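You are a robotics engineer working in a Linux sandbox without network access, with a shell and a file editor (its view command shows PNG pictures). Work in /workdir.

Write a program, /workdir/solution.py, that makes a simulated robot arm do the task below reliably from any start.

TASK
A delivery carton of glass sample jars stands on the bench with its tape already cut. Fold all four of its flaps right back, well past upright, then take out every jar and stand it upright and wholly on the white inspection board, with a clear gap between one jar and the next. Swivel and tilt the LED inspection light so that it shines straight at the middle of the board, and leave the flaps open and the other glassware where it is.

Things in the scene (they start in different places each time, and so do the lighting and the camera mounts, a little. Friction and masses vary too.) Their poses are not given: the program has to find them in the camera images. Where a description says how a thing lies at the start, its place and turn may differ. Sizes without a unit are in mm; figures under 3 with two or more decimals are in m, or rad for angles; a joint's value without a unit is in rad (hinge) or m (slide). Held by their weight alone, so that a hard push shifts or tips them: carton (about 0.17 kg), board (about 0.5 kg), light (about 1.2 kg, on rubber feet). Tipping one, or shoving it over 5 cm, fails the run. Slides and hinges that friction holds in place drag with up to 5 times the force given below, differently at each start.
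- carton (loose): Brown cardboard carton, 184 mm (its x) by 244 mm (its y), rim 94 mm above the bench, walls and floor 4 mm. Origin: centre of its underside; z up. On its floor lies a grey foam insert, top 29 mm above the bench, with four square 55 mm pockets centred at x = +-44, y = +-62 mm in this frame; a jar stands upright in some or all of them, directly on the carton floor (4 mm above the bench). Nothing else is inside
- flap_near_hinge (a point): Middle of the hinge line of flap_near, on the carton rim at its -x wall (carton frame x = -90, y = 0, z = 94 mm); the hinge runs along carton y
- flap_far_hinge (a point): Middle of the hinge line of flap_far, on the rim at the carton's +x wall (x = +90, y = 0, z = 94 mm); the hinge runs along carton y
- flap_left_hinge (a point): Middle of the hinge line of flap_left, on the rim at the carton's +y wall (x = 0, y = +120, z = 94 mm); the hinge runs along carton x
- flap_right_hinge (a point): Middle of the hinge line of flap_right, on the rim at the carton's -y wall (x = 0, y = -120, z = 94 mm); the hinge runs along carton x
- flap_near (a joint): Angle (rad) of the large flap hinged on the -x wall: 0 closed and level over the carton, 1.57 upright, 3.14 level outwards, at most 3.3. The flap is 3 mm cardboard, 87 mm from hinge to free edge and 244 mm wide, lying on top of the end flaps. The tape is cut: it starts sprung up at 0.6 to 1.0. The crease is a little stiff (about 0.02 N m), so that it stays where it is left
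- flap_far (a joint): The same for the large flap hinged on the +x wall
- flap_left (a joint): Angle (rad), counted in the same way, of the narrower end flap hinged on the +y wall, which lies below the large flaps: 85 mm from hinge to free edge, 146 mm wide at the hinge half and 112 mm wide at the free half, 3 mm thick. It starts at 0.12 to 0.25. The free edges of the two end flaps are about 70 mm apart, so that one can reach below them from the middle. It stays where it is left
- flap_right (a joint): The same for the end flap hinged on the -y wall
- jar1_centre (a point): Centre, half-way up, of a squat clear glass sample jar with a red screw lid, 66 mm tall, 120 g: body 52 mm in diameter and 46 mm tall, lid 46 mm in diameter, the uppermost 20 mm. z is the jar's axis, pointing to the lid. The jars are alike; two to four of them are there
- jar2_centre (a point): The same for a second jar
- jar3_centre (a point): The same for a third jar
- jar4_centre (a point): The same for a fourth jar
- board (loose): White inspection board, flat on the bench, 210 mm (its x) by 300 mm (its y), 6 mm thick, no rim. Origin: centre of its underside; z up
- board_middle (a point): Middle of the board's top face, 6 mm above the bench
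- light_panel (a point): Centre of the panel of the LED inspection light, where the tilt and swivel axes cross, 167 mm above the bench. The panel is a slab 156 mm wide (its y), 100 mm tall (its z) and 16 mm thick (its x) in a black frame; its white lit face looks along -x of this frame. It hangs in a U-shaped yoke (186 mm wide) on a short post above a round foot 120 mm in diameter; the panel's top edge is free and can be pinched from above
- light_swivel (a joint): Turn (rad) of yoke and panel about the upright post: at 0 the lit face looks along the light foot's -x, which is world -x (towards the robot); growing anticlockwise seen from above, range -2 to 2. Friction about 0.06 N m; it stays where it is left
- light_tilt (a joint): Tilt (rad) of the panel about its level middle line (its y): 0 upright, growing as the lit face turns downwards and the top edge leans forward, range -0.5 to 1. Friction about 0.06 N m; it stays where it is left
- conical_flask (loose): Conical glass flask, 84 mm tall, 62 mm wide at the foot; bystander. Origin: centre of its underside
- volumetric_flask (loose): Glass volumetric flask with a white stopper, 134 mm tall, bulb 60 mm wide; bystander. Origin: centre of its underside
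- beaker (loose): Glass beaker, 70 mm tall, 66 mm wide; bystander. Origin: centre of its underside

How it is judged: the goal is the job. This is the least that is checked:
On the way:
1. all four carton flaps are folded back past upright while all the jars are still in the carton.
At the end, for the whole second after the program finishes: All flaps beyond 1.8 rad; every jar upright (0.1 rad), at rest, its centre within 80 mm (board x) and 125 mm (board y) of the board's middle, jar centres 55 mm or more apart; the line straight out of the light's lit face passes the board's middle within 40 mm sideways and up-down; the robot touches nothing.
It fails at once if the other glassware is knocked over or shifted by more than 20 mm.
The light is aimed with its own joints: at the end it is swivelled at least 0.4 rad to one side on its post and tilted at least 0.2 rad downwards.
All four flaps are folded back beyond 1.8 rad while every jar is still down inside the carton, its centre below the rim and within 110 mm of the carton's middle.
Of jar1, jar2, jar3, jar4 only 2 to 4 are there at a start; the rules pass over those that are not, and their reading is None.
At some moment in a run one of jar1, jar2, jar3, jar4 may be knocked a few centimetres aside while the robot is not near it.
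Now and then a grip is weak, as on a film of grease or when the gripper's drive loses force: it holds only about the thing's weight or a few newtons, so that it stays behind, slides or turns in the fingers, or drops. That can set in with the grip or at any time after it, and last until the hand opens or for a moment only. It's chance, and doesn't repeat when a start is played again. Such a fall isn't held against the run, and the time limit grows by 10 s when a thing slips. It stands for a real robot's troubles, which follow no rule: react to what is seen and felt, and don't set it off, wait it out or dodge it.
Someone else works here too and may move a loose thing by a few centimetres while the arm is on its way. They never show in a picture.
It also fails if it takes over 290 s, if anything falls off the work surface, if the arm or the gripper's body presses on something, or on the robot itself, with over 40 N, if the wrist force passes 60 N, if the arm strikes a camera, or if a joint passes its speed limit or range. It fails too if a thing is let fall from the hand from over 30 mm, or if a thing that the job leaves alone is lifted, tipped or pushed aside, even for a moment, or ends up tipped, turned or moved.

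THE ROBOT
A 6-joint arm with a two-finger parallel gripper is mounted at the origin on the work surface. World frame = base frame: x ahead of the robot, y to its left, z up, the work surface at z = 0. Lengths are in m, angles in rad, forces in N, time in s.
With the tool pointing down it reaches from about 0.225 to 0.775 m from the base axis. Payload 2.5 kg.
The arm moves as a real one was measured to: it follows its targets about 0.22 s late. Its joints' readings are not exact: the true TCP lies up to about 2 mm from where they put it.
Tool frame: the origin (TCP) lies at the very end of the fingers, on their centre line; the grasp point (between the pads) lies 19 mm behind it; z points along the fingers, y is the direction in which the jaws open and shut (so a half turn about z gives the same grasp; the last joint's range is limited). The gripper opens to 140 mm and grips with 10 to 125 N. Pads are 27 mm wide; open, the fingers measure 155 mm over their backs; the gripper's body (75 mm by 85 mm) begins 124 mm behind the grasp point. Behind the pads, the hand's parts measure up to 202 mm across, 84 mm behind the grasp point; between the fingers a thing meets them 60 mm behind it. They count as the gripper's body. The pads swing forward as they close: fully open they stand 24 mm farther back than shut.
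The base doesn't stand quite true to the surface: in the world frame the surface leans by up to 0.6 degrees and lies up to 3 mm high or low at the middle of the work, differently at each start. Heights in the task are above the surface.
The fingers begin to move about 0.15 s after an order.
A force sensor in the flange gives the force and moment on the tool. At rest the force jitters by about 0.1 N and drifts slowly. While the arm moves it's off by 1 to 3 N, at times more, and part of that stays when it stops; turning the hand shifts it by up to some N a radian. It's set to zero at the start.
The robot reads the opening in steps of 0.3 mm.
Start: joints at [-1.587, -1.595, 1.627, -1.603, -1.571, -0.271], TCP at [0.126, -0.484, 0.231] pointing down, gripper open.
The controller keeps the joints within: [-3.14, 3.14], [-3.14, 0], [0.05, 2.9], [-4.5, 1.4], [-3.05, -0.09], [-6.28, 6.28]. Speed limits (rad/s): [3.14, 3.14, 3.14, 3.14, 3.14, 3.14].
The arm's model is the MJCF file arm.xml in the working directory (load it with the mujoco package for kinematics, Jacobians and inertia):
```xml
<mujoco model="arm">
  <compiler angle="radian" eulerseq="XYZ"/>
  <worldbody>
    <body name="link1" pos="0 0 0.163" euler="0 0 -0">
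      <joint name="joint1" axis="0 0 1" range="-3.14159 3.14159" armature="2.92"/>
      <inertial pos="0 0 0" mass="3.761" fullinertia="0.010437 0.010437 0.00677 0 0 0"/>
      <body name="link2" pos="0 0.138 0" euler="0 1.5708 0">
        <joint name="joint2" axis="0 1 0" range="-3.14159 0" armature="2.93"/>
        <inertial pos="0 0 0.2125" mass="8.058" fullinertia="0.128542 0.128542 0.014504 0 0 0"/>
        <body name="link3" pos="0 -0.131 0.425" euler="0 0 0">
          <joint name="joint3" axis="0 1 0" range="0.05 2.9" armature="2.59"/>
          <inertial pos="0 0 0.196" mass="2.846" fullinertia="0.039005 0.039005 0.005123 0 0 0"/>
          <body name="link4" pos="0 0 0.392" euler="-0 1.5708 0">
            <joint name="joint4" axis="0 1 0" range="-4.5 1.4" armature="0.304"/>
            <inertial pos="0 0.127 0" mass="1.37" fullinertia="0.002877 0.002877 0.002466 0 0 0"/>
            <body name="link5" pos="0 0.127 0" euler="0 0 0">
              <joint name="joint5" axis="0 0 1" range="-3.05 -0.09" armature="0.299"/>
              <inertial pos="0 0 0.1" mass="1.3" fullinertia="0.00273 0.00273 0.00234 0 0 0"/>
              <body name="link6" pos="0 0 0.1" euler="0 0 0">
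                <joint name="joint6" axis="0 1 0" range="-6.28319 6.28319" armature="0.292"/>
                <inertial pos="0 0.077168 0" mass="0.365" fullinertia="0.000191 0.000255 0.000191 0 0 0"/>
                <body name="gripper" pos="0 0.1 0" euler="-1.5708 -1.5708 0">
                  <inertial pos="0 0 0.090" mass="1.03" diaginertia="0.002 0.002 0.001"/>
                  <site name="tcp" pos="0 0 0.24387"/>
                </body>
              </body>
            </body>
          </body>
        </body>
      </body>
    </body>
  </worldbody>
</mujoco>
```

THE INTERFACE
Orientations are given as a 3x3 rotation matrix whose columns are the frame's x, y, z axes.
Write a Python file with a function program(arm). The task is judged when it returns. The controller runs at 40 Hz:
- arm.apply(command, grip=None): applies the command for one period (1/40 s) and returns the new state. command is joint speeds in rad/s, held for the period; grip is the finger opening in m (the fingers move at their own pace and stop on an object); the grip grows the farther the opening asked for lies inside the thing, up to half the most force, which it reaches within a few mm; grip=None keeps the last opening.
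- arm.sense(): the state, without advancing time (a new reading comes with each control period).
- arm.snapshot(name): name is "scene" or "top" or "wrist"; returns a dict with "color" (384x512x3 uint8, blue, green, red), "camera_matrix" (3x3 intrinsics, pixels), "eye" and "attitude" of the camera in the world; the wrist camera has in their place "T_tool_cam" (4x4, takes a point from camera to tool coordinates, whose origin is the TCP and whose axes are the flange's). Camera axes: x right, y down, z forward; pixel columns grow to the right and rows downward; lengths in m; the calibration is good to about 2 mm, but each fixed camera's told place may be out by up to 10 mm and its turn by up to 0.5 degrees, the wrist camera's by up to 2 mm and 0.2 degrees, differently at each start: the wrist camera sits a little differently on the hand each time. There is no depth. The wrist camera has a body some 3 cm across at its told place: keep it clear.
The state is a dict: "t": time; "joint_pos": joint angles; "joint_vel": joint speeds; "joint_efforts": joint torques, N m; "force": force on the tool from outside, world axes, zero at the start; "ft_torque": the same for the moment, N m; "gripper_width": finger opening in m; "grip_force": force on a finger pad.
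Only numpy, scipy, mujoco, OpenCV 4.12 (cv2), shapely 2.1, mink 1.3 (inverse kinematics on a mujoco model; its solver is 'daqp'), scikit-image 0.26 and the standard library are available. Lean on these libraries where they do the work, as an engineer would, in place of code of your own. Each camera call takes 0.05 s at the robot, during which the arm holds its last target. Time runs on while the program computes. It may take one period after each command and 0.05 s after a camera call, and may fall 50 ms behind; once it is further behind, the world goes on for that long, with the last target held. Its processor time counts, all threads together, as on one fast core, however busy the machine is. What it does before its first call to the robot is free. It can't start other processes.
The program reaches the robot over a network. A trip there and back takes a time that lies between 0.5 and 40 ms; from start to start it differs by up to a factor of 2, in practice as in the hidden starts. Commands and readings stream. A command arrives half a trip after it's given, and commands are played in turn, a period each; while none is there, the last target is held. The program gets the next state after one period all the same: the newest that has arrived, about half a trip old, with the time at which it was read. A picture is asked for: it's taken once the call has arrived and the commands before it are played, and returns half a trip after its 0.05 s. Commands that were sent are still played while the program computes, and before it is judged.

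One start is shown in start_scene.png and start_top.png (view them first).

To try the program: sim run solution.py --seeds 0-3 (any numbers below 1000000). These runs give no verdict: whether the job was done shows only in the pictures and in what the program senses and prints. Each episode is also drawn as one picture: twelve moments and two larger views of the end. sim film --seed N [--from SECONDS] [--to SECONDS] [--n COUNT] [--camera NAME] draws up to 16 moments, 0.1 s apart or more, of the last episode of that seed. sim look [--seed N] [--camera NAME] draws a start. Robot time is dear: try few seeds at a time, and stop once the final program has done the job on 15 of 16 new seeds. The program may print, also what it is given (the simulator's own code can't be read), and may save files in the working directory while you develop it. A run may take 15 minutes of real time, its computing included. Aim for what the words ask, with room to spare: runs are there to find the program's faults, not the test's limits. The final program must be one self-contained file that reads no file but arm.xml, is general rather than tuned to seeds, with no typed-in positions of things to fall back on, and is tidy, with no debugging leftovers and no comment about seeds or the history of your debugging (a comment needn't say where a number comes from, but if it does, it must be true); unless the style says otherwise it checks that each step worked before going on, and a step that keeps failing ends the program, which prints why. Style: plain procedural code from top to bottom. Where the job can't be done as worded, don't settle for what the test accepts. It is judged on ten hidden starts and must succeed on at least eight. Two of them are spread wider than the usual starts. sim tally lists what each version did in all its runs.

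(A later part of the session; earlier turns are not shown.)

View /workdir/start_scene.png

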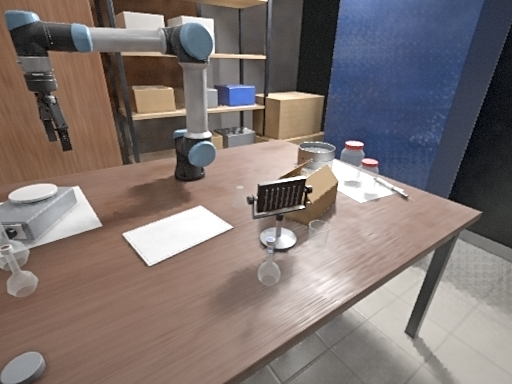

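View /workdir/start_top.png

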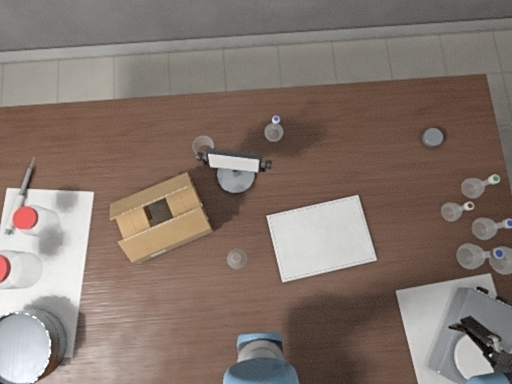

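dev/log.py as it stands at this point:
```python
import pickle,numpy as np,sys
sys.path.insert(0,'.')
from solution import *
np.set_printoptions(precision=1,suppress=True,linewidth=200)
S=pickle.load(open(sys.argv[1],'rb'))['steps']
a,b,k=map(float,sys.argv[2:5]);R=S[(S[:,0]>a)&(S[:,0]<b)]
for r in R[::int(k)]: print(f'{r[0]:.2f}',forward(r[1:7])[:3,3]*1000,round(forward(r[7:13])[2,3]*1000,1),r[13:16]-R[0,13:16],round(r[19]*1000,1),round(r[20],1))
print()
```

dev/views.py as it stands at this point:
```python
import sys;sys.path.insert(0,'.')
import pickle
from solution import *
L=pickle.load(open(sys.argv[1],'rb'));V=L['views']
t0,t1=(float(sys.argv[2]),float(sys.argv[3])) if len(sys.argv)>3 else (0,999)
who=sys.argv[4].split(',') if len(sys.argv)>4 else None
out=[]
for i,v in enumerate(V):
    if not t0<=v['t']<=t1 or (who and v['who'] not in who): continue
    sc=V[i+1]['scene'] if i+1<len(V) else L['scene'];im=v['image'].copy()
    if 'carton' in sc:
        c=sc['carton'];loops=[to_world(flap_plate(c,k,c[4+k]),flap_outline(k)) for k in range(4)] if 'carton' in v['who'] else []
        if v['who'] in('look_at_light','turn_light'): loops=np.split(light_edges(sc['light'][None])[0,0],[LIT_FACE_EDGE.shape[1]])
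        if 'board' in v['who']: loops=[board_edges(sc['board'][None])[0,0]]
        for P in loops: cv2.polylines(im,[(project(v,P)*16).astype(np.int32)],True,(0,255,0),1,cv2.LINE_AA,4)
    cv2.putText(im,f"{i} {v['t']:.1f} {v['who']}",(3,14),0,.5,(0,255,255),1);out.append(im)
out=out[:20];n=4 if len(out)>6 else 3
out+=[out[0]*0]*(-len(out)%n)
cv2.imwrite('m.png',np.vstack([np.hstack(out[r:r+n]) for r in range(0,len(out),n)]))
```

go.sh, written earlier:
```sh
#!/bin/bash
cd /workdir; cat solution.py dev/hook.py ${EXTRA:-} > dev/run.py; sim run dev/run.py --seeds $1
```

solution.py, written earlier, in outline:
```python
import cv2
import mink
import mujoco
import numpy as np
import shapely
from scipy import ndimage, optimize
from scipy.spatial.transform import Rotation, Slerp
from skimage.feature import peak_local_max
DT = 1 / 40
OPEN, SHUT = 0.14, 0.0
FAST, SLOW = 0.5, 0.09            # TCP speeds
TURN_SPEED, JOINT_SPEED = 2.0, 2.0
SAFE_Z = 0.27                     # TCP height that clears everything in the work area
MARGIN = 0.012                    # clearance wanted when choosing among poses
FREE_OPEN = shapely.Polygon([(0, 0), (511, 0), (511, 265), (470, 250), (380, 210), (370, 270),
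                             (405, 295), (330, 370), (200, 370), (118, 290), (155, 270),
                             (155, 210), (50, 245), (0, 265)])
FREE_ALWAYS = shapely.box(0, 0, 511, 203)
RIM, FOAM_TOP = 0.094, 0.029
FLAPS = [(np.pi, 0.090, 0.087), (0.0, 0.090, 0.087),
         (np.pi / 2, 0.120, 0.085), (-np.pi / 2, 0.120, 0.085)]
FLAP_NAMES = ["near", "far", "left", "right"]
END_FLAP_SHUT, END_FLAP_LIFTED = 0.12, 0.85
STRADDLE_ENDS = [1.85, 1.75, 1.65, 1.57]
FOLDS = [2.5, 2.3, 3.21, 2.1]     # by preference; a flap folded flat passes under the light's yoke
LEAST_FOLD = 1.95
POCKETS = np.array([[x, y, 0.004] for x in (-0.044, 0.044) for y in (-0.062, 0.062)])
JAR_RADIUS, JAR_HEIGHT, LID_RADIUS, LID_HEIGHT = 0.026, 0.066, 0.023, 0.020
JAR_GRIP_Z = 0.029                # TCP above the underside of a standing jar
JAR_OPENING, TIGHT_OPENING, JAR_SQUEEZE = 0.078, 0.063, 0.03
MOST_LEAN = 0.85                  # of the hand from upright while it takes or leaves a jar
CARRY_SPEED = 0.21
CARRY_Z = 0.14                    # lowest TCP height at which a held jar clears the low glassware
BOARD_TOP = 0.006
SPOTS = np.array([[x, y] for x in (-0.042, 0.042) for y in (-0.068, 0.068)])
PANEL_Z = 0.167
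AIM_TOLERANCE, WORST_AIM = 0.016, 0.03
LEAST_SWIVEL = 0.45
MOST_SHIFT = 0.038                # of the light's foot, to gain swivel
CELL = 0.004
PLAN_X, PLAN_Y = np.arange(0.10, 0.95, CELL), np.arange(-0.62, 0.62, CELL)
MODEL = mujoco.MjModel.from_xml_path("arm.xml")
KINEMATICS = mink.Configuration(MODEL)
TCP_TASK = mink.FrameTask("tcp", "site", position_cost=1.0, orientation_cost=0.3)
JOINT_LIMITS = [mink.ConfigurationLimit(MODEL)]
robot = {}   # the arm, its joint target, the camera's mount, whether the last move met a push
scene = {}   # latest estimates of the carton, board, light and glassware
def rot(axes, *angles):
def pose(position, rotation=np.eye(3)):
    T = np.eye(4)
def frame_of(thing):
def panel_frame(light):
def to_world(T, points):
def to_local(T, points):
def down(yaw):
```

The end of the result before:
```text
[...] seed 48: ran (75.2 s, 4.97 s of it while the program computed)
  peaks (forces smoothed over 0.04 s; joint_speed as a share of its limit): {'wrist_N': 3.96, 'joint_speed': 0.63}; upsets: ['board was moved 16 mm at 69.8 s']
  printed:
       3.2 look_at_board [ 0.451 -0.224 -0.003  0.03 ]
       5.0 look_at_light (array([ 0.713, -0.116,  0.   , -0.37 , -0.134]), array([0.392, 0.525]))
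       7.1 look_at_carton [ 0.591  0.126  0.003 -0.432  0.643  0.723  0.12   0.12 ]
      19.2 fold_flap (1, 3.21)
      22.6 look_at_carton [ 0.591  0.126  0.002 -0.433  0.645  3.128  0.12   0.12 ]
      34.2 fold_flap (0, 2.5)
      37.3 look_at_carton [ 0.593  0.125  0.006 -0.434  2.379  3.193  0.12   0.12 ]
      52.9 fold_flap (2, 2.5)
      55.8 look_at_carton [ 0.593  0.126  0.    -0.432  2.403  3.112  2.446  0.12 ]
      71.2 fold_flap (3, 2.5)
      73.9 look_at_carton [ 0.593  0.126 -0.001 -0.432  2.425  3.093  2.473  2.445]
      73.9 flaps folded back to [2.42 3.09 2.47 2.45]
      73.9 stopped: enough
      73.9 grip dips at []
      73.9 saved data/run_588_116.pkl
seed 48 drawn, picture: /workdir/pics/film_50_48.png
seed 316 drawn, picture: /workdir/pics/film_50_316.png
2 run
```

```bash
cd /workdir && python dev/log.py data/run_532_308.pkl 38.5 53 8; python dev/views.py data/run_532_308.pkl 6 75 carton_still_there; sim film --seed 316 --from 39 --to 52 --n 16 --camera wrist
```

View /workdir/pics/part_4_316.png

```text
39.42 [546.2 308.1 147.7] 147.7 [0. 0. 0.] 0.0 0.0
39.62 [546.4 308.8 146.5] 134.5 [-0.3 -0.8  0.6] 0.0 0.0
39.83 [546.3 315.7 133.8] 117.9 [ 1.4 -0.4 -0.4] 0.0 0.0
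40.02 [545. 324. 119.] 105.9 [-1.   0.1 -0.2] 0.0 0.0
40.23 [543.1 331.3 106.5] 94.0 [ 0.3 -0.4 -1.2] 0.0 0.0
40.42 [541.  338.3  94.5] 82.5 [ 0.3 -0.1 -0. ] 0.0 0.0
40.62 [539.2 344.1  84.6] 81.0 [-0.3  1.1 -0.4] 0.0 0.0
40.83 [538.6 345.9  81.6] 81.0 [-0.  -0.6 -0.3] 0.0 0.0
41.02 [538.5 346.2  81.1] 81.5 [-0.  -0.8  0.1] 0.0 0.0
41.23 [537.8 348.6  82.7] 90.7 [ 0.3 -0.8 -0. ] 0.0 0.0
41.42 [536.4 353.2  91.3] 104.5 [ 0.3 -0.9 -1.1] -0.0 0.6
41.62 [535.5 356.4 103.9] 117.7 [ 0.1 -0.6 -1.7] -0.0 0.3
41.83 [534.3 360.7 117. ] 130.2 [ 0.9 -0.3 -1.1] -0.0 0.3
42.02 [532.5 366.7 129.4] 141.6 [ 0.7 -1.  -1.6] -0.0 0.3
42.23 [530.4 373.7 140.1] 145.2 [ 0.2 -0.8 -1.5] -0.0 0.3
42.42 [529.5 376.6 144.2] 145.2 [-0.3 -0.3 -1.3] -0.0 0.3
42.62 [529.3 377.1 145. ] 149.8 [ 0.5 -0.1 -1.5] -0.0 0.3
42.83 [530.8 371.9 154. ] 179.6 [ 0.3  0.2 -1.8] -0.0 0.3
43.02 [535.2 358.9 176.6] 187.8 [ 1.   0.7 -0.3] -0.0 0.0
43.23 [536.6 353.5 185.8] 187.8 [-0.3  0.3 -0.7] -0.0 0.0
43.42 [536.7 352.5 187.5] 187.8 [-0.3 -0.4 -0.3] -0.0 0.0
43.62 [536.6 352.5 187.6] 186.7 [-0.2 -1.3 -0.6] 4.0 0.0
43.83 [533.4 360.8 185.5] 184.6 [ 0. -2.  0.] 53.5 0.0
44.02 [528.1 377.2 182.8] 176.4 [0.1 1.7 1. ] 62.3 0.0
44.23 [526.  387.  175.4] 162.7 [0.5 0.  1.8] 62.3 0.0
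44.42 [525.3 390.8 163. ] 149.0 [0.8 0.2 2. ] 62.3 0.0
44.62 [524.5 393.7 149.5] 135.3 [ 0.8 -0.5  0.5] 62.3 0.0
44.83 [523.7 396.4 135.8] 121.6 [ 1.1 -0.3  1.9] 62.3 0.0
45.02 [522.8 398.9 122.7] 115.6 [ 0.  -0.8  0.8] 62.3 0.0
45.23 [522.4 400.  116.9] 115.6 [0.7 0.  1. ] 62.3 0.0
45.42 [522.4 400.3 115.8] 115.6 [0.7 0.4 1.2] 62.3 0.0
45.62 [522.4 400.3 115.6] 115.6 [0.3 0.2 1.5] 55.1 0.0
45.83 [522.4 400.3 115.6] 117.7 [ 0.4 -0.5  1.2] 35.0 0.0
46.02 [521.9 401.5 118.5] 126.0 [ 0.3 -2.1  0.4] 33.4 0.4
46.23 [520.4 406.3 125.1] 133.6 [ 1.7 -1.   1.4] 26.8 0.3
46.42 [517.8 414.9 132. ] 136.7 [ 0.8 -1.   1.4] 19.9 0.3
46.62 [514.4 426.7 135.3] 135.5 [ 0. -2.  3.] 12.5 0.4
46.83 [511.1 437.3 135. ] 135.3 [-0.3  1.3  0.5] 5.8 2.4
47.02 [510.2 440.3 134.9] 135.3 [-0.4 -0.7  0.8] 5.0 1.3
47.23 [510.1 440.7 135. ] 135.3 [ 0.  -0.8  0.4] 5.0 1.4
47.42 [510.2 440.8 135.1] 135.3 [-0.1 -0.2  2.3] 9.0 0.0
47.62 [510.  441.4 137.2] 156.9 [ 0.1 -0.9  2. ] 20.9 0.0
47.83 [508.6 447.4 158.4] 191.4 [ 0.3 -0.5  1.6] 20.9 0.0
48.02 [506.5 455.8 188. ] 202.6 [-0.7  0.5  2.6] 20.9 0.0
48.23 [505.1 458.8 199.9] 202.6 [-0.7 -0.2  3. ] 20.9 0.0
48.42 [504.8 459.3 202.1] 202.6 [-0.1  0.2  1.8] 20.9 0.0
48.62 [504.7 459.3 202.4] 202.3 [-0.2  0.2  1.5] 20.9 0.0
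48.83 [506.1 453.7 201.5] 202.0 [-0.2  1.3  2.2] 0.0 0.0
49.02 [510.  440.  200.7] 201.7 [-0.3  0.5  1.8] 0.0 0.0
49.23 [514.2 425.9 199.6] 193.7 [ 0.4 -0.7  2.1] 0.0 0.0
49.42 [515.9 422.1 192.6] 180.1 [ 1.5 -0.2  1.9] 0.0 0.0
49.62 [515.3 424.2 180.4] 166.5 [ 0.  -0.7  0.1] 0.0 0.0
49.83 [514.5 426.7 168.3] 163.0 [ 0.4 -0.4  1.2] 0.0 0.0
50.02 [514.2 427.7 163.9] 163.0 [ 0.2 -0.6  1. ] 0.0 0.0
50.23 [514.1 427.9 163.1] 163.1 [ 0.4 -0.7  1.6] 0.0 0.0
50.42 [513.5 429.9 163.5] 165.6 [-0.1 -0.2  1. ] 0.0 0.0
50.62 [510.7 439.6 164.7] 161.0 [ 0.1 -0.6  1.1] 0.0 0.0
50.83 [507.3 451.  160.3] 152.3 [ 0.8 -0.9  2.1] -0.0 0.4
51.02 [504.2 461.3 152. ] 141.5 [-0.  -1.3  2.4] -0.0 0.4
51.23 [501.7 469.6 141.5] 134.2 [ 0.8 -1.3  1.3] 0.0 0.4
51.42 [500.6 473.3 135.6] 134.2 [ 0.7 -0.6  1.2] 0.0 0.4
51.62 [500.3 474.2 134.6] 134.2 [ 0.7 -0.8  1.9] 0.0 0.4
51.83 [500.3 474.3 134.4] 138.9 [ 0.3 -0.6  1. ] 0.0 0.3
52.02 [501.6 469.4 143.3] 167.2 [ 1.1  0.2 -0.8] 0.0 0.0
52.23 [505.  459.7 162.5] 169.3 [ 1.2 -0.1  0.5] 0.0 0.0
52.42 [505.6 456.6 168.2] 169.3 [ 0.4 -0.1  0.1] 0.0 0.0
52.62 [505.7 456.1 169.1] 169.3 [-0.2 -0.1 -0.6] 0.0 0.0
52.83 [505.7 456.  170.4] 191.0 [ 0.1  0.3 -1.6] 0.0 0.0

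picture: /workdir/pics/part_4_316.png
```

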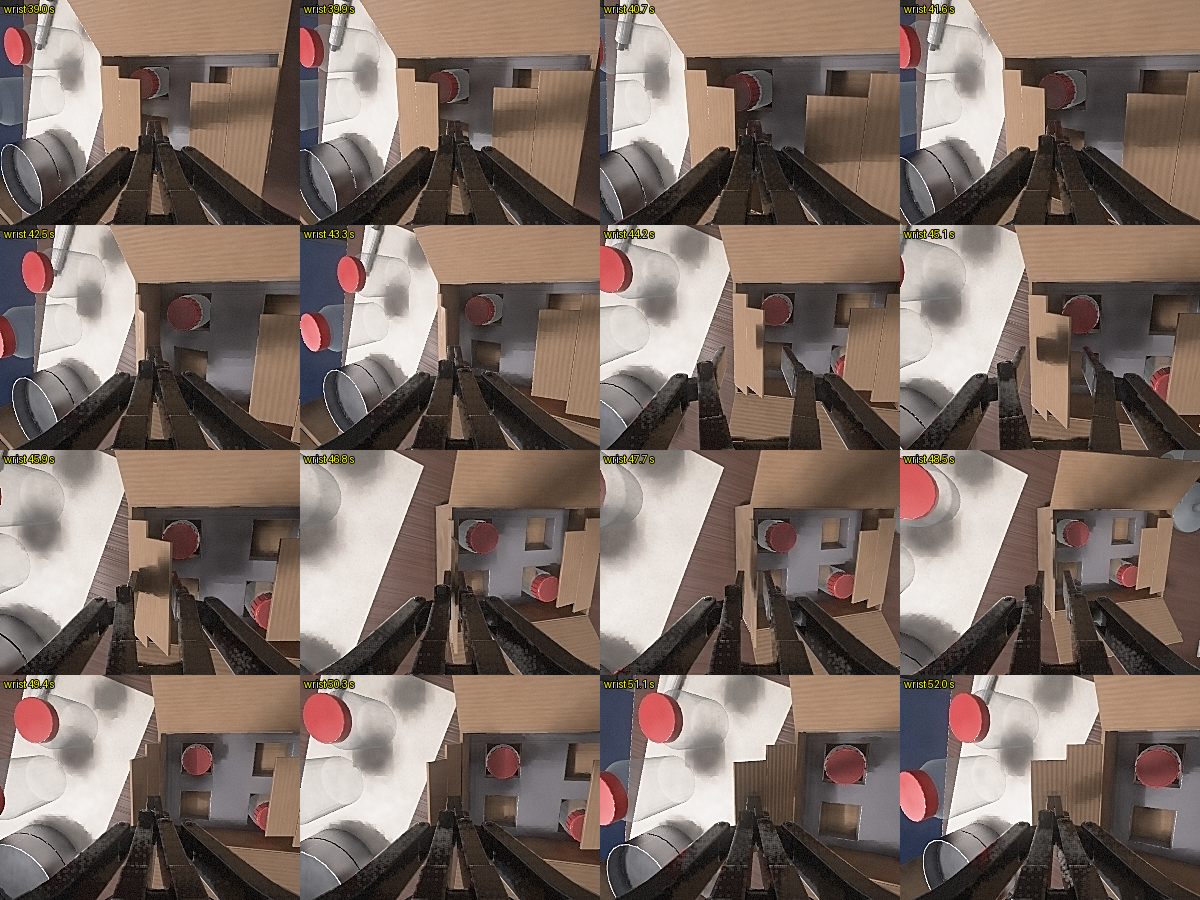

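```bash
cd /workdir && cat > dev/t3.py <<'E'
import sys;sys.path.insert(0,'.')
import pickle,glob,os,copy,solution as s
from solution import *
np.set_printoptions(precision=1,suppress=True,linewidth=200)
rng=np.random.default_rng(0)
for f in sorted(glob.glob('data/run_*.pkl'),key=os.path.getmtime)[-2:]:
    V=pickle.load(open(f,'rb'))['views']
    for i,v in enumerate(V):
        if v['who']!='carton_still_there':continue
        over=[u for u in V[:i] if u['who']=='look_at_carton'][-1];out=[];s.picture=lambda:v
        for d in (0,.016,.03):
            n=0
            for a in np.arange(0,6.2,.8) if d else [0]:
                scene.clear();scene.update(copy.deepcopy(v['scene']));true=scene['carton'].copy()
                sh=np.r_[d*np.cos(a),d*np.sin(a),0];scene['carton'][:3]+=sh
                n+=carton_still_there(dict(over,camera=pose(sh)@over['camera']))
            out+=[n,1000*scene['carton'][:3]] if not d else [n]
        print(1000*true[:3],out,round(carton_misfit(v)(true),3))
for f in sorted(glob.glob('data/run_*.pkl'),key=os.path.getmtime):
    L=pickle.load(open(f,'rb'));sc=L['scene'];print(f,np.array([1000*a[2] for t,n,a in L['events'] if n=='look_at_carton'][:6]),'board, light',1000*np.array([sc['board'][2],sc['light'][2]]),np.round([sc['board'][1],sc['light'][1],sc['carton'][1]],1))
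E
python dev/t3.py
```

View /workdir/m.png

```text
[545.4 314.1   9. ] [1, array([544. , 316.8,   8.6]), 0, 0] 0.05
[545.8 314.2   8.6] [1, array([543.6, 316. ,   6.8]), 0, 0] 0.038
[544.4 314.1   6.8] [1, array([548. , 314.7,   4.1]), 1, 0] 0.035
[544.7 315.1   4.1] [1, array([545.9, 316.3,   4.5]), 0, 0] 0.026
[590.9 126.2   2.6] [1, array([589.1, 127.9,   2. ]), 0, 1] 0.064
[590.8 126.4   2. ] [1, array([590.9, 127.3,   5.7]), 0, 0] 0.033
[593.3 125.1   5.7] [1, array([593.1, 124.6,   0.2]), 1, 0] 0.021
[592.8 126.2   0.2] [1, array([592.8, 126.2,  -0.7]), 0, 2] 0.015
data/run_452_244.pkl [ 4.4  3.   0.8 -0.5 -0.2 -0.2] board, light [-4.1 -1.9] [-0.2 -0.1  0.3]
data/run_464_248.pkl [ 2.7  2.3  1.6  0.4 -0.7 -0.7] board, light [-6.5 -2.1] [-0.3 -0.1  0.2]
data/run_524_236.pkl [4.7 4.  3.7 2.5 3.3 3.3] board, light [0.5 0.9] [-0.3 -0.   0.2]
data/run_508_164.pkl [7.2 6.3 4.7 3.9 5.3 5.3] board, light [-1.2  3.1] [-0.4 -0.   0.2]
data/run_468_132.pkl [12.1 10.5  8.5  7.2  9.6  9.6] board, light [2.3 6.5] [-0.4 -0.1  0.1]
data/run_472_336.pkl [7.1 7.2 7.6 4.3 4.3 4.3] board, light [-2.1  3.8] [-0.3 -0.1  0.3]
data/run_460_340.pkl [ 4.7  3.2  2.7 -0.7 -0.6 -0.6] board, light [-6.3 -1.8] [-0.2  0.1  0.4]
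data/run_544_-259.pkl [6.8 5.1 6.6 2.3 2.2 2.2] board, light [-2.4 -0.1] [ 0.3  0.  -0.3]
data/run_600_140.pkl [9.  7.5 4.5 3.7 3.3 3.3] board, light [-2.2  3.1] [-0.2 -0.1  0.1]
data/run_536_-115.pkl [1.8 2.8 2.8 2.4 5.  2.1] board, light [-0.1  3.2] [ 0.4  0.1 -0.1]
data/run_548_-163.pkl [ 0.9 -0.  -0.2 -1.4 -1.3 -1.3] board, light [-4.3 -2. ] [ 0.3  0.1 -0.2]
data/run_464_324.pkl [6.2 6.2 3.4 3.2 1.7 1.7] board, light [-4.8 -0.5] [-0.3  0.   0.3]
data/run_432_-295.pkl [ 5.9  5.1  2.4  2.9 -0.4 -0.4] board, light [-2.4 -1.5] [ 0.2 -0.1 -0.3]
data/run_532_308.pkl [9.  8.6 6.8 4.1 4.5] board, light [1.6 4.2] [-0.3  0.1  0.3]
data/run_588_116.pkl [ 2.6  2.   5.7  0.2 -0.7] board, light [-3.2  0.1] [-0.2 -0.1  0.1]
```

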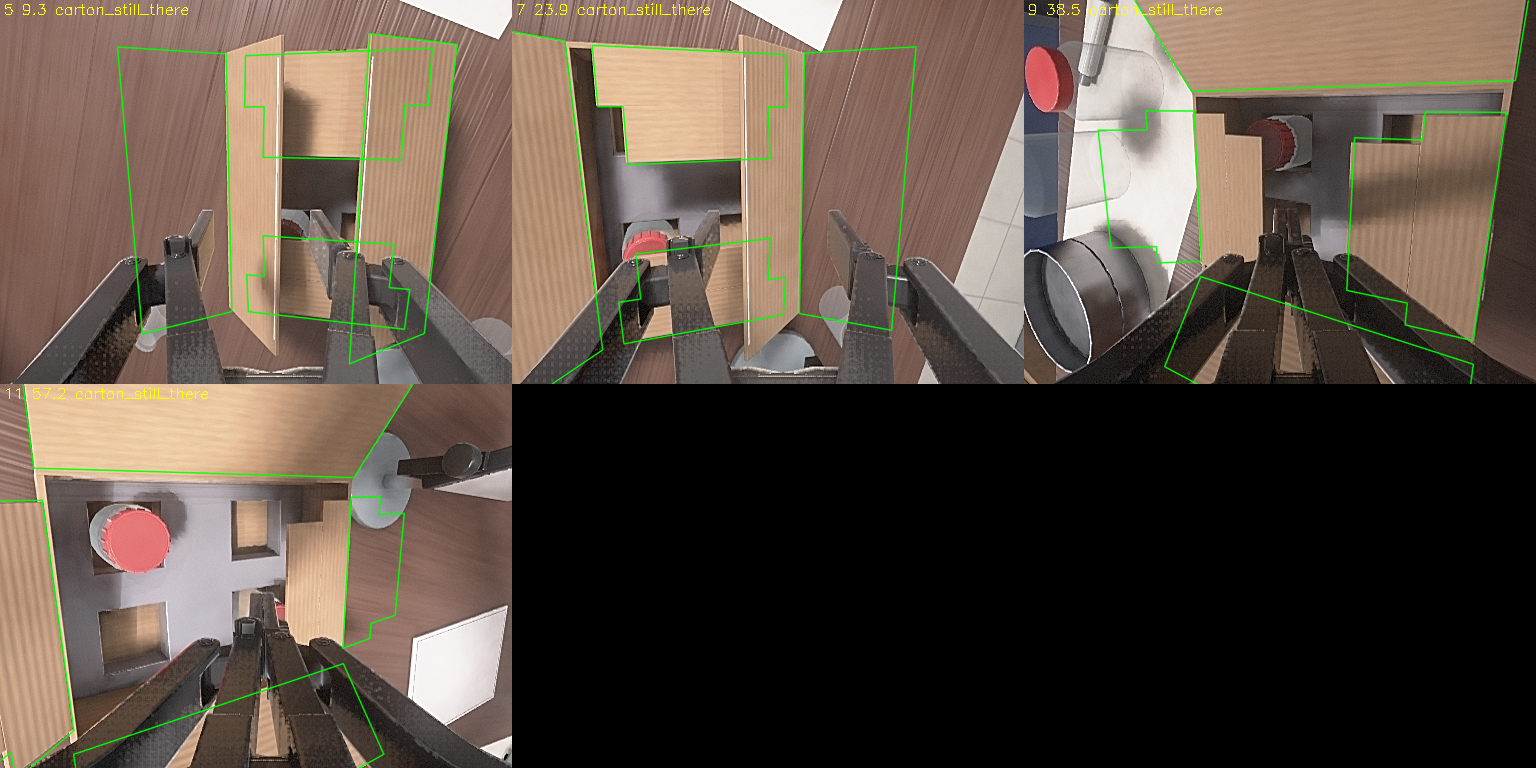

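```bash
cd /workdir && awk 'length>100' solution.py; sim run solution.py --seeds 320-327 | grep -v drawn
```

```text
seed 320: ran (171.34 s, 9.95 s of it while the program computed)
  peaks (forces smoothed over 0.04 s; joint_speed as a share of its limit): {'wrist_N': 21.99, 'joint_speed': 0.6}; upsets: ['jar4 knocked at 50.0 s']
  printed:
    flaps folded back to [2.45 2.09 2.38 2.5 ]
    stopped: the light is aimed, but with the board so nearly straight ahead it is swivelled by only 0.27 rad
seed 321: ran (175.02 s, 8.72 s of it while the program computed)
  peaks (forces smoothed over 0.04 s; joint_speed as a share of its limit): {'wrist_N': 16.25, 'joint_speed': 0.63}; upsets: ['jar1 knocked at 30.8 s']
  printed:
    turning the light's head out of the flaps' way
    flaps folded back to [2.46 2.49 3.15 2.47]
    the grip on the jar is poor: gripping again
    the grip on the jar is poor: gripping again
    done: 3 jars on the board; the light is aimed within 9 mm of its middle
seed 322: ran (177.62 s, 8.79 s of it while the program computed)
  peaks (forces smoothed over 0.04 s; joint_speed as a share of its limit): {'wrist_N': 20.0, 'joint_speed': 0.61}; upsets: ['jar4 knocked at 61.4 s']
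  printed:
    flaps folded back to [2.51 2.52 3.21 2.51]
    the grip on the jar is poor: gripping again
    done: 4 jars on the board; the light is aimed within 3 mm of its middle
seed 323: ran (158.33 s, 8.16 s of it while the program computed)
  peaks (forces smoothed over 0.04 s; joint_speed as a share of its limit): {'wrist_N': 20.61, 'joint_speed': 0.63}; upsets: ['jar4 knocked at 43.7 s']
  printed:
    flaps folded back to [2.43 2.46 2.44 2.46]
    done: 3 jars on the board; the light is aimed within 7 mm of its middle
seed 324: ran (136.13 s, 6.92 s of it while the program computed)
  peaks (forces smoothed over 0.04 s; joint_speed as a share of its limit): {'wrist_N': 17.35, 'joint_speed': 0.63}; upsets: ['jar3 knocked at 19.0 s']
  printed:
    flaps folded back to [2.43 2.47 2.5  2.46]
    done: 2 jars on the board; the light is aimed within 6 mm of its middle
seed 325: ran (138.43 s, 8.13 s of it while the program computed)
  peaks (forces smoothed over 0.04 s; joint_speed as a share of its limit): {'wrist_N': 17.98, 'joint_speed': 0.63}; upsets: ['jar4 knocked at 20.5 s', 'board was moved 24 mm at 83.9 s']
  printed:
    flaps folded back to [2.39 2.48 2.39 2.46]
    the board has moved
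    done: 2 jars on the board; the light is aimed within 7 mm of its middle
seed 326: ran (158.11 s, 7.19 s of it while the program computed)
  peaks (forces smoothed over 0.04 s; joint_speed as a share of its limit): {'wrist_N': 18.4, 'joint_speed': 0.63}; upsets: ['jar2 knocked at 42.4 s']
  printed:
    flaps folded back to [2.43 2.48 2.45 2.44]
    done: 3 jars on the board; the light is aimed within 6 mm of its middle
seed 327: ran (99.67 s, 8.99 s of it while the program computed)
  peaks (forces smoothed over 0.04 s; joint_speed as a share of its limit): {'wrist_N': 2.84, 'joint_speed': 0.63}; upsets: ['jar2 knocked at 18.1 s']
  printed:
    the carton has moved
    the carton has moved
    the carton has moved
    the carton has moved
    the carton has moved
    stopped: the left flap does not stay folded back
8 run
```

```bash
cd /workdir && cp $(ls -t pics/film_*_320.png | head -1) m2.png; cat > dev/flaps3.py <<'E'

# development only: end early
def move_jars(*a): raise RuntimeError('enough')
_c=[0];_cs=carton_still_there
def carton_still_there(o):
    r=_cs(o);_c[0]+=not r
    if _c[0]==2: raise RuntimeError('enough')
    return r
E
EXTRA=dev/flaps3.py dev/go.sh 327 2>&1; f=$(ls -t data/run_*.pkl | head -1); python dev/views.py $f 6 75 carton_still_there,look_at_carton
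```

View /workdir/m.png

View /workdir/m2.png

```text
seed 327: ran (73.43 s, 4.26 s of it while the program computed)
  peaks (forces smoothed over 0.04 s; joint_speed as a share of its limit): {'wrist_N': 2.88, 'joint_speed': 0.63}; upsets: ['jar2 knocked at 17.6 s']
  printed:
       3.2 look_at_board [ 0.54  -0.274  0.001  0.142]
       4.9 look_at_light (array([0.678, 0.031, 0.003, 0.388, 0.086]), array([1.145, 0.454]))
       6.9 look_at_carton [ 0.46   0.299  0.015 -0.006  0.942  0.855  0.12   0.12 ]
      18.1 fold_flap (0, 2.5)
      21.4 look_at_carton [ 0.46   0.3    0.013 -0.001  2.39   0.853  0.12   0.12 ]
      32.8 fold_flap (1, 2.5)
      35.9 look_at_carton [ 0.46   0.299  0.014 -0.003  2.368  2.329  0.12   0.12 ]
      51.6 fold_flap (2, 2.5)
      54.2 look_at_carton [ 0.459  0.298  0.007 -0.     2.451  2.395  2.534  0.12 ]
      69.5 fold_flap (3, 2.5)
      72.1 look_at_carton [0.459 0.301 0.007 0.004 2.448 2.4   2.398 2.496]
      72.1 flaps folded back to [2.45 2.4  2.4  2.5 ]
      72.1 stopped: enough
      72.1 grip dips at []
      72.1 saved data/run_452_288.pkl
seed 327 drawn, picture: /workdir/pics/film_59_327.png
1 run
```

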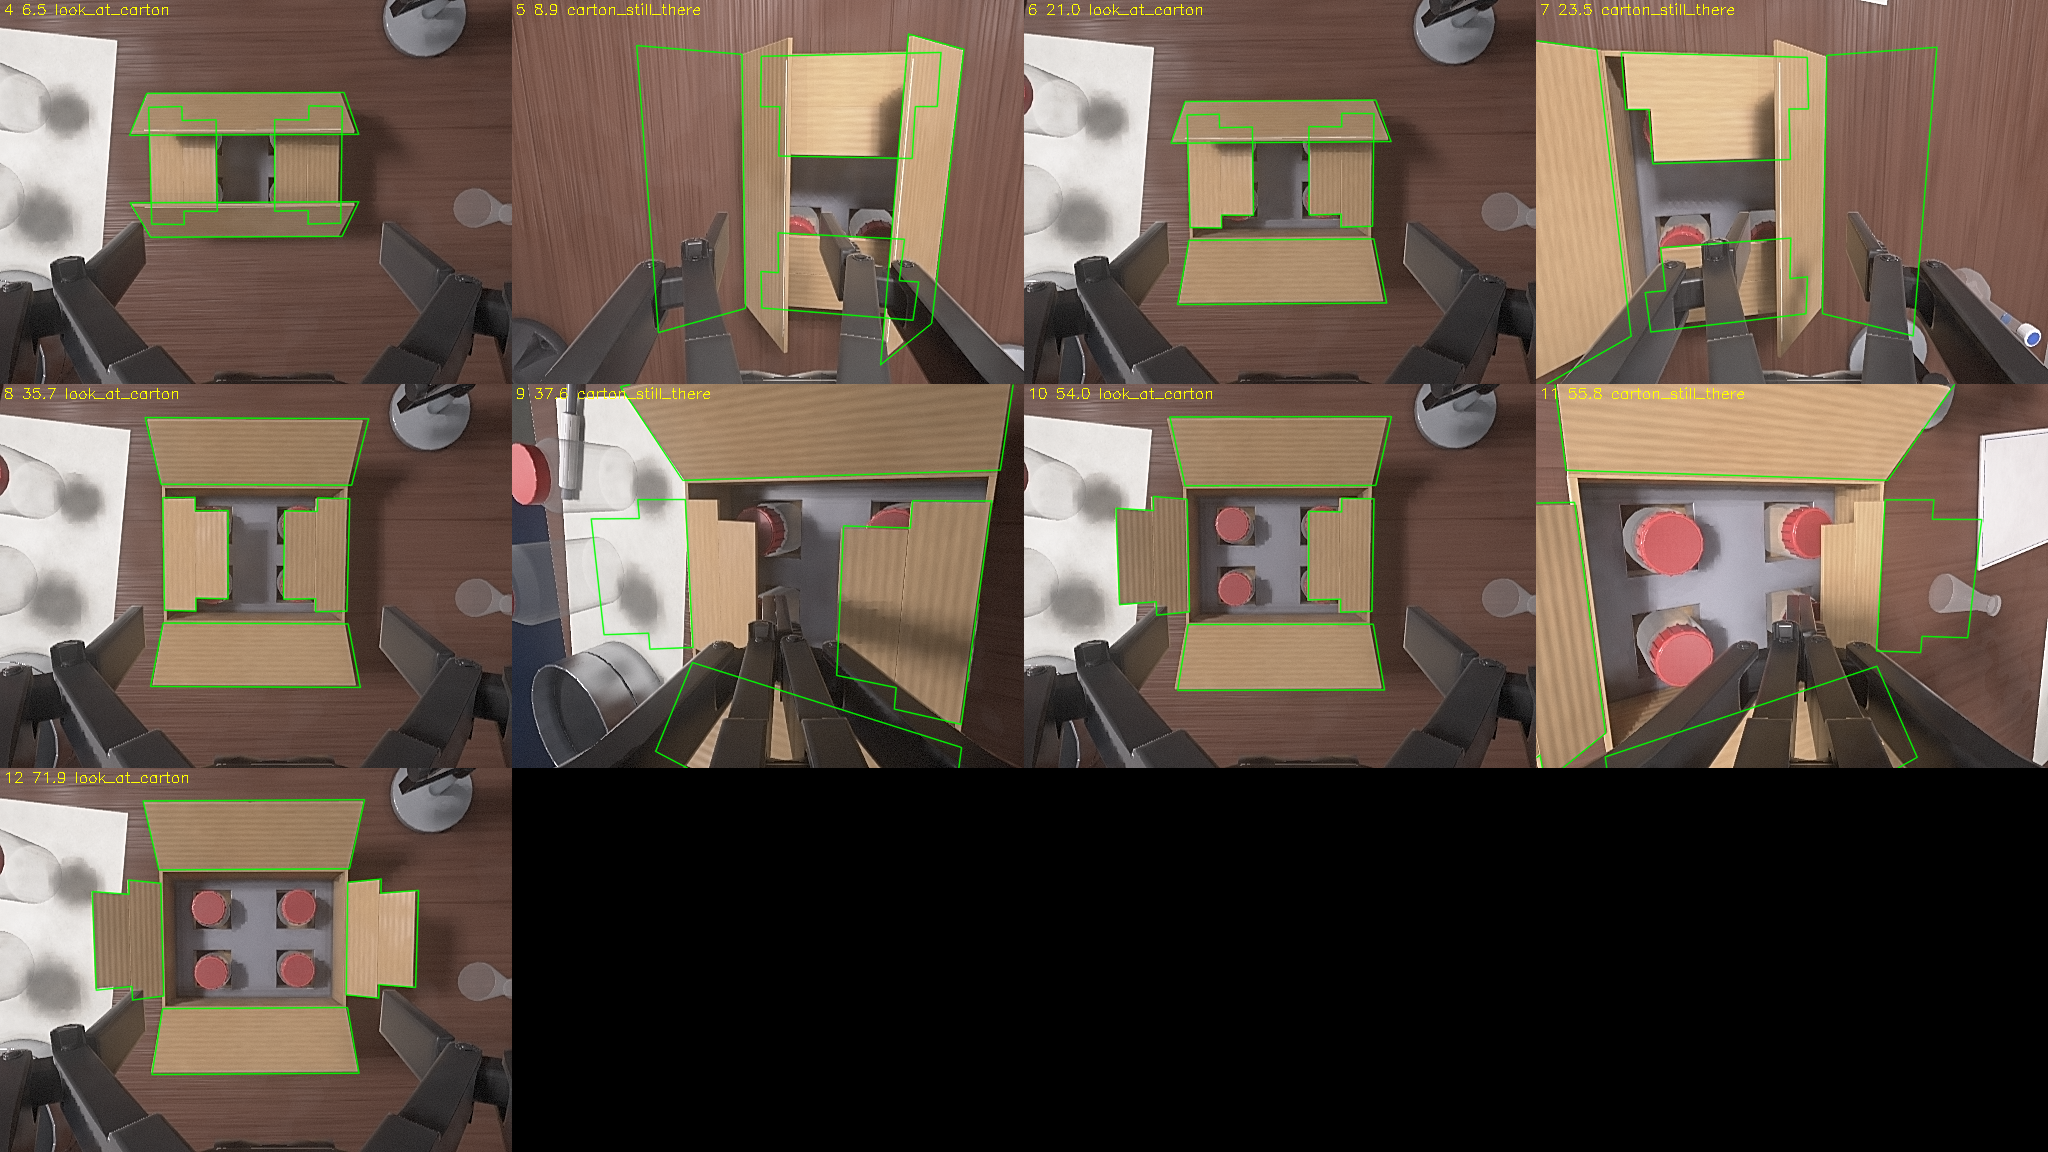

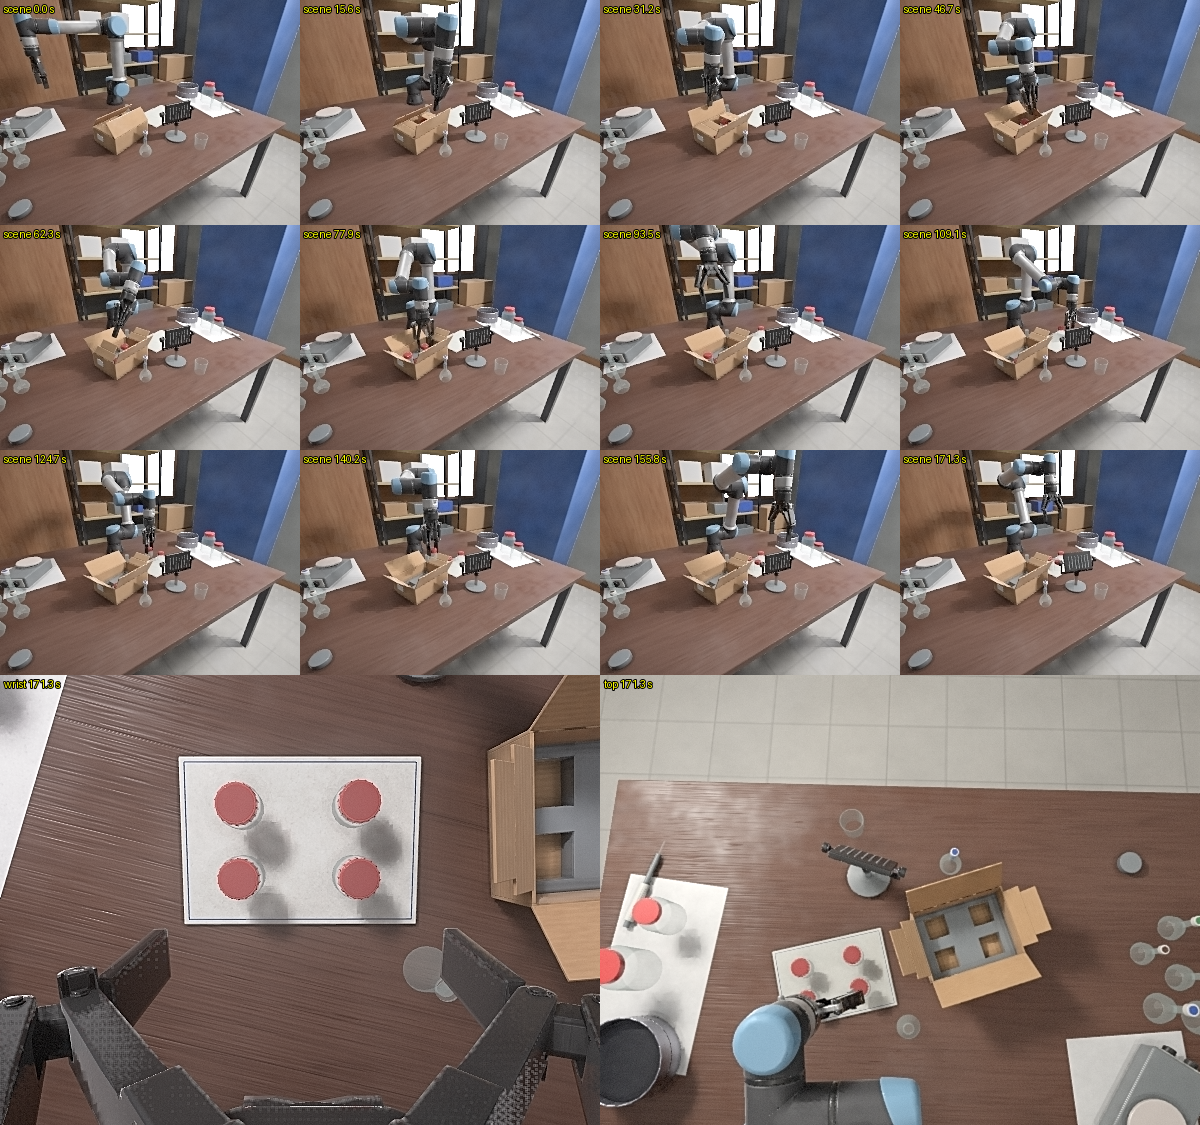

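```bash
cd /workdir && cat > dev/stop2.py <<'E'

# development only: end after the first measurements
def fold_flap(*a): raise RuntimeError('enough')
E
EXTRA=dev/stop2.py dev/go.sh 320 2>&1; f=$(ls -t data/run_*.pkl | head -1); cat > dev/t3.py <<E
import sys;sys.path.insert(0,'.')
import pickle,solution as s
from solution import *
np.set_printoptions(precision=3,suppress=True,linewidth=200)
scene.update(pickle.load(open('$f','rb'))['scene']);print([g for g in scene['glass'] if abs(g[1])<.4],scene['necks'])
park,ends=plan_flaps();print(park,ends);scene['carton'][4:]=ends
P=things_round_the_light()
for d in (0,.008,.014,.02,.026,.038):
    l=shifted_aside(scene['light'],d);ls=light_solids(l);g=[gap(p[None],ls) for p in P];print('  ',d,round(min(g),4),P[np.argmin(g)],np.argmin(g),len(P),round(miss(l),4),l)
E
python dev/t3.py
```

```text
seed 320: ran (9.54 s, 1.61 s of it while the program computed)
  peaks (forces smoothed over 0.04 s; joint_speed as a share of its limit): {'wrist_N': 2.36, 'joint_speed': 0.59}
  printed:
       4.0 look_at_board [ 0.414  0.186 -0.003  0.259]
       5.7 look_at_light (array([ 0.696,  0.103,  0.   , -0.094,  0.055]), array([-0.286,  0.509]))
       7.8 look_at_carton [ 0.535 -0.159  0.01   0.339  0.807  0.867  0.12   0.12 ]
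       8.2 stopped: enough
       8.2 grip dips at []
       8.2 saved data/run_528_-159.pkl
seed 320 drawn, picture: /workdir/pics/film_60_320.png
1 run
[array([ 0.292, -0.02 ]), array([ 0.724, -0.12 ]), array([ 0.124, -0.016]), array([0.848, 0.156])] [array([ 0.728, -0.124])]
-0.0941622397143285 [2.5, 2.1, 2.5, 2.5]
   0 0.0175 [0.621 0.001 0.179] 395 1208 0.0481 [ 0.696  0.103  0.    -0.45   0.509]
   0.008 0.0111 [0.621 0.001 0.179] 395 1208 0.0401 [ 0.693  0.096  0.    -0.45   0.511]
   0.014 0.0084 [0.621 0.001 0.179] 395 1208 0.0341 [ 0.69   0.091  0.    -0.45   0.512]
   0.02 0.0036 [ 0.624 -0.01   0.179] 386 1208 0.0281 [ 0.687  0.085  0.    -0.45   0.513]
   0.026 0.0 [ 0.624 -0.01   0.179] 386 1208 0.022 [ 0.685  0.08   0.    -0.45   0.514]
   0.038 -0.0032 [ 0.628 -0.021  0.179] 377 1208 0.01 [ 0.68   0.069  0.    -0.45   0.515]
```

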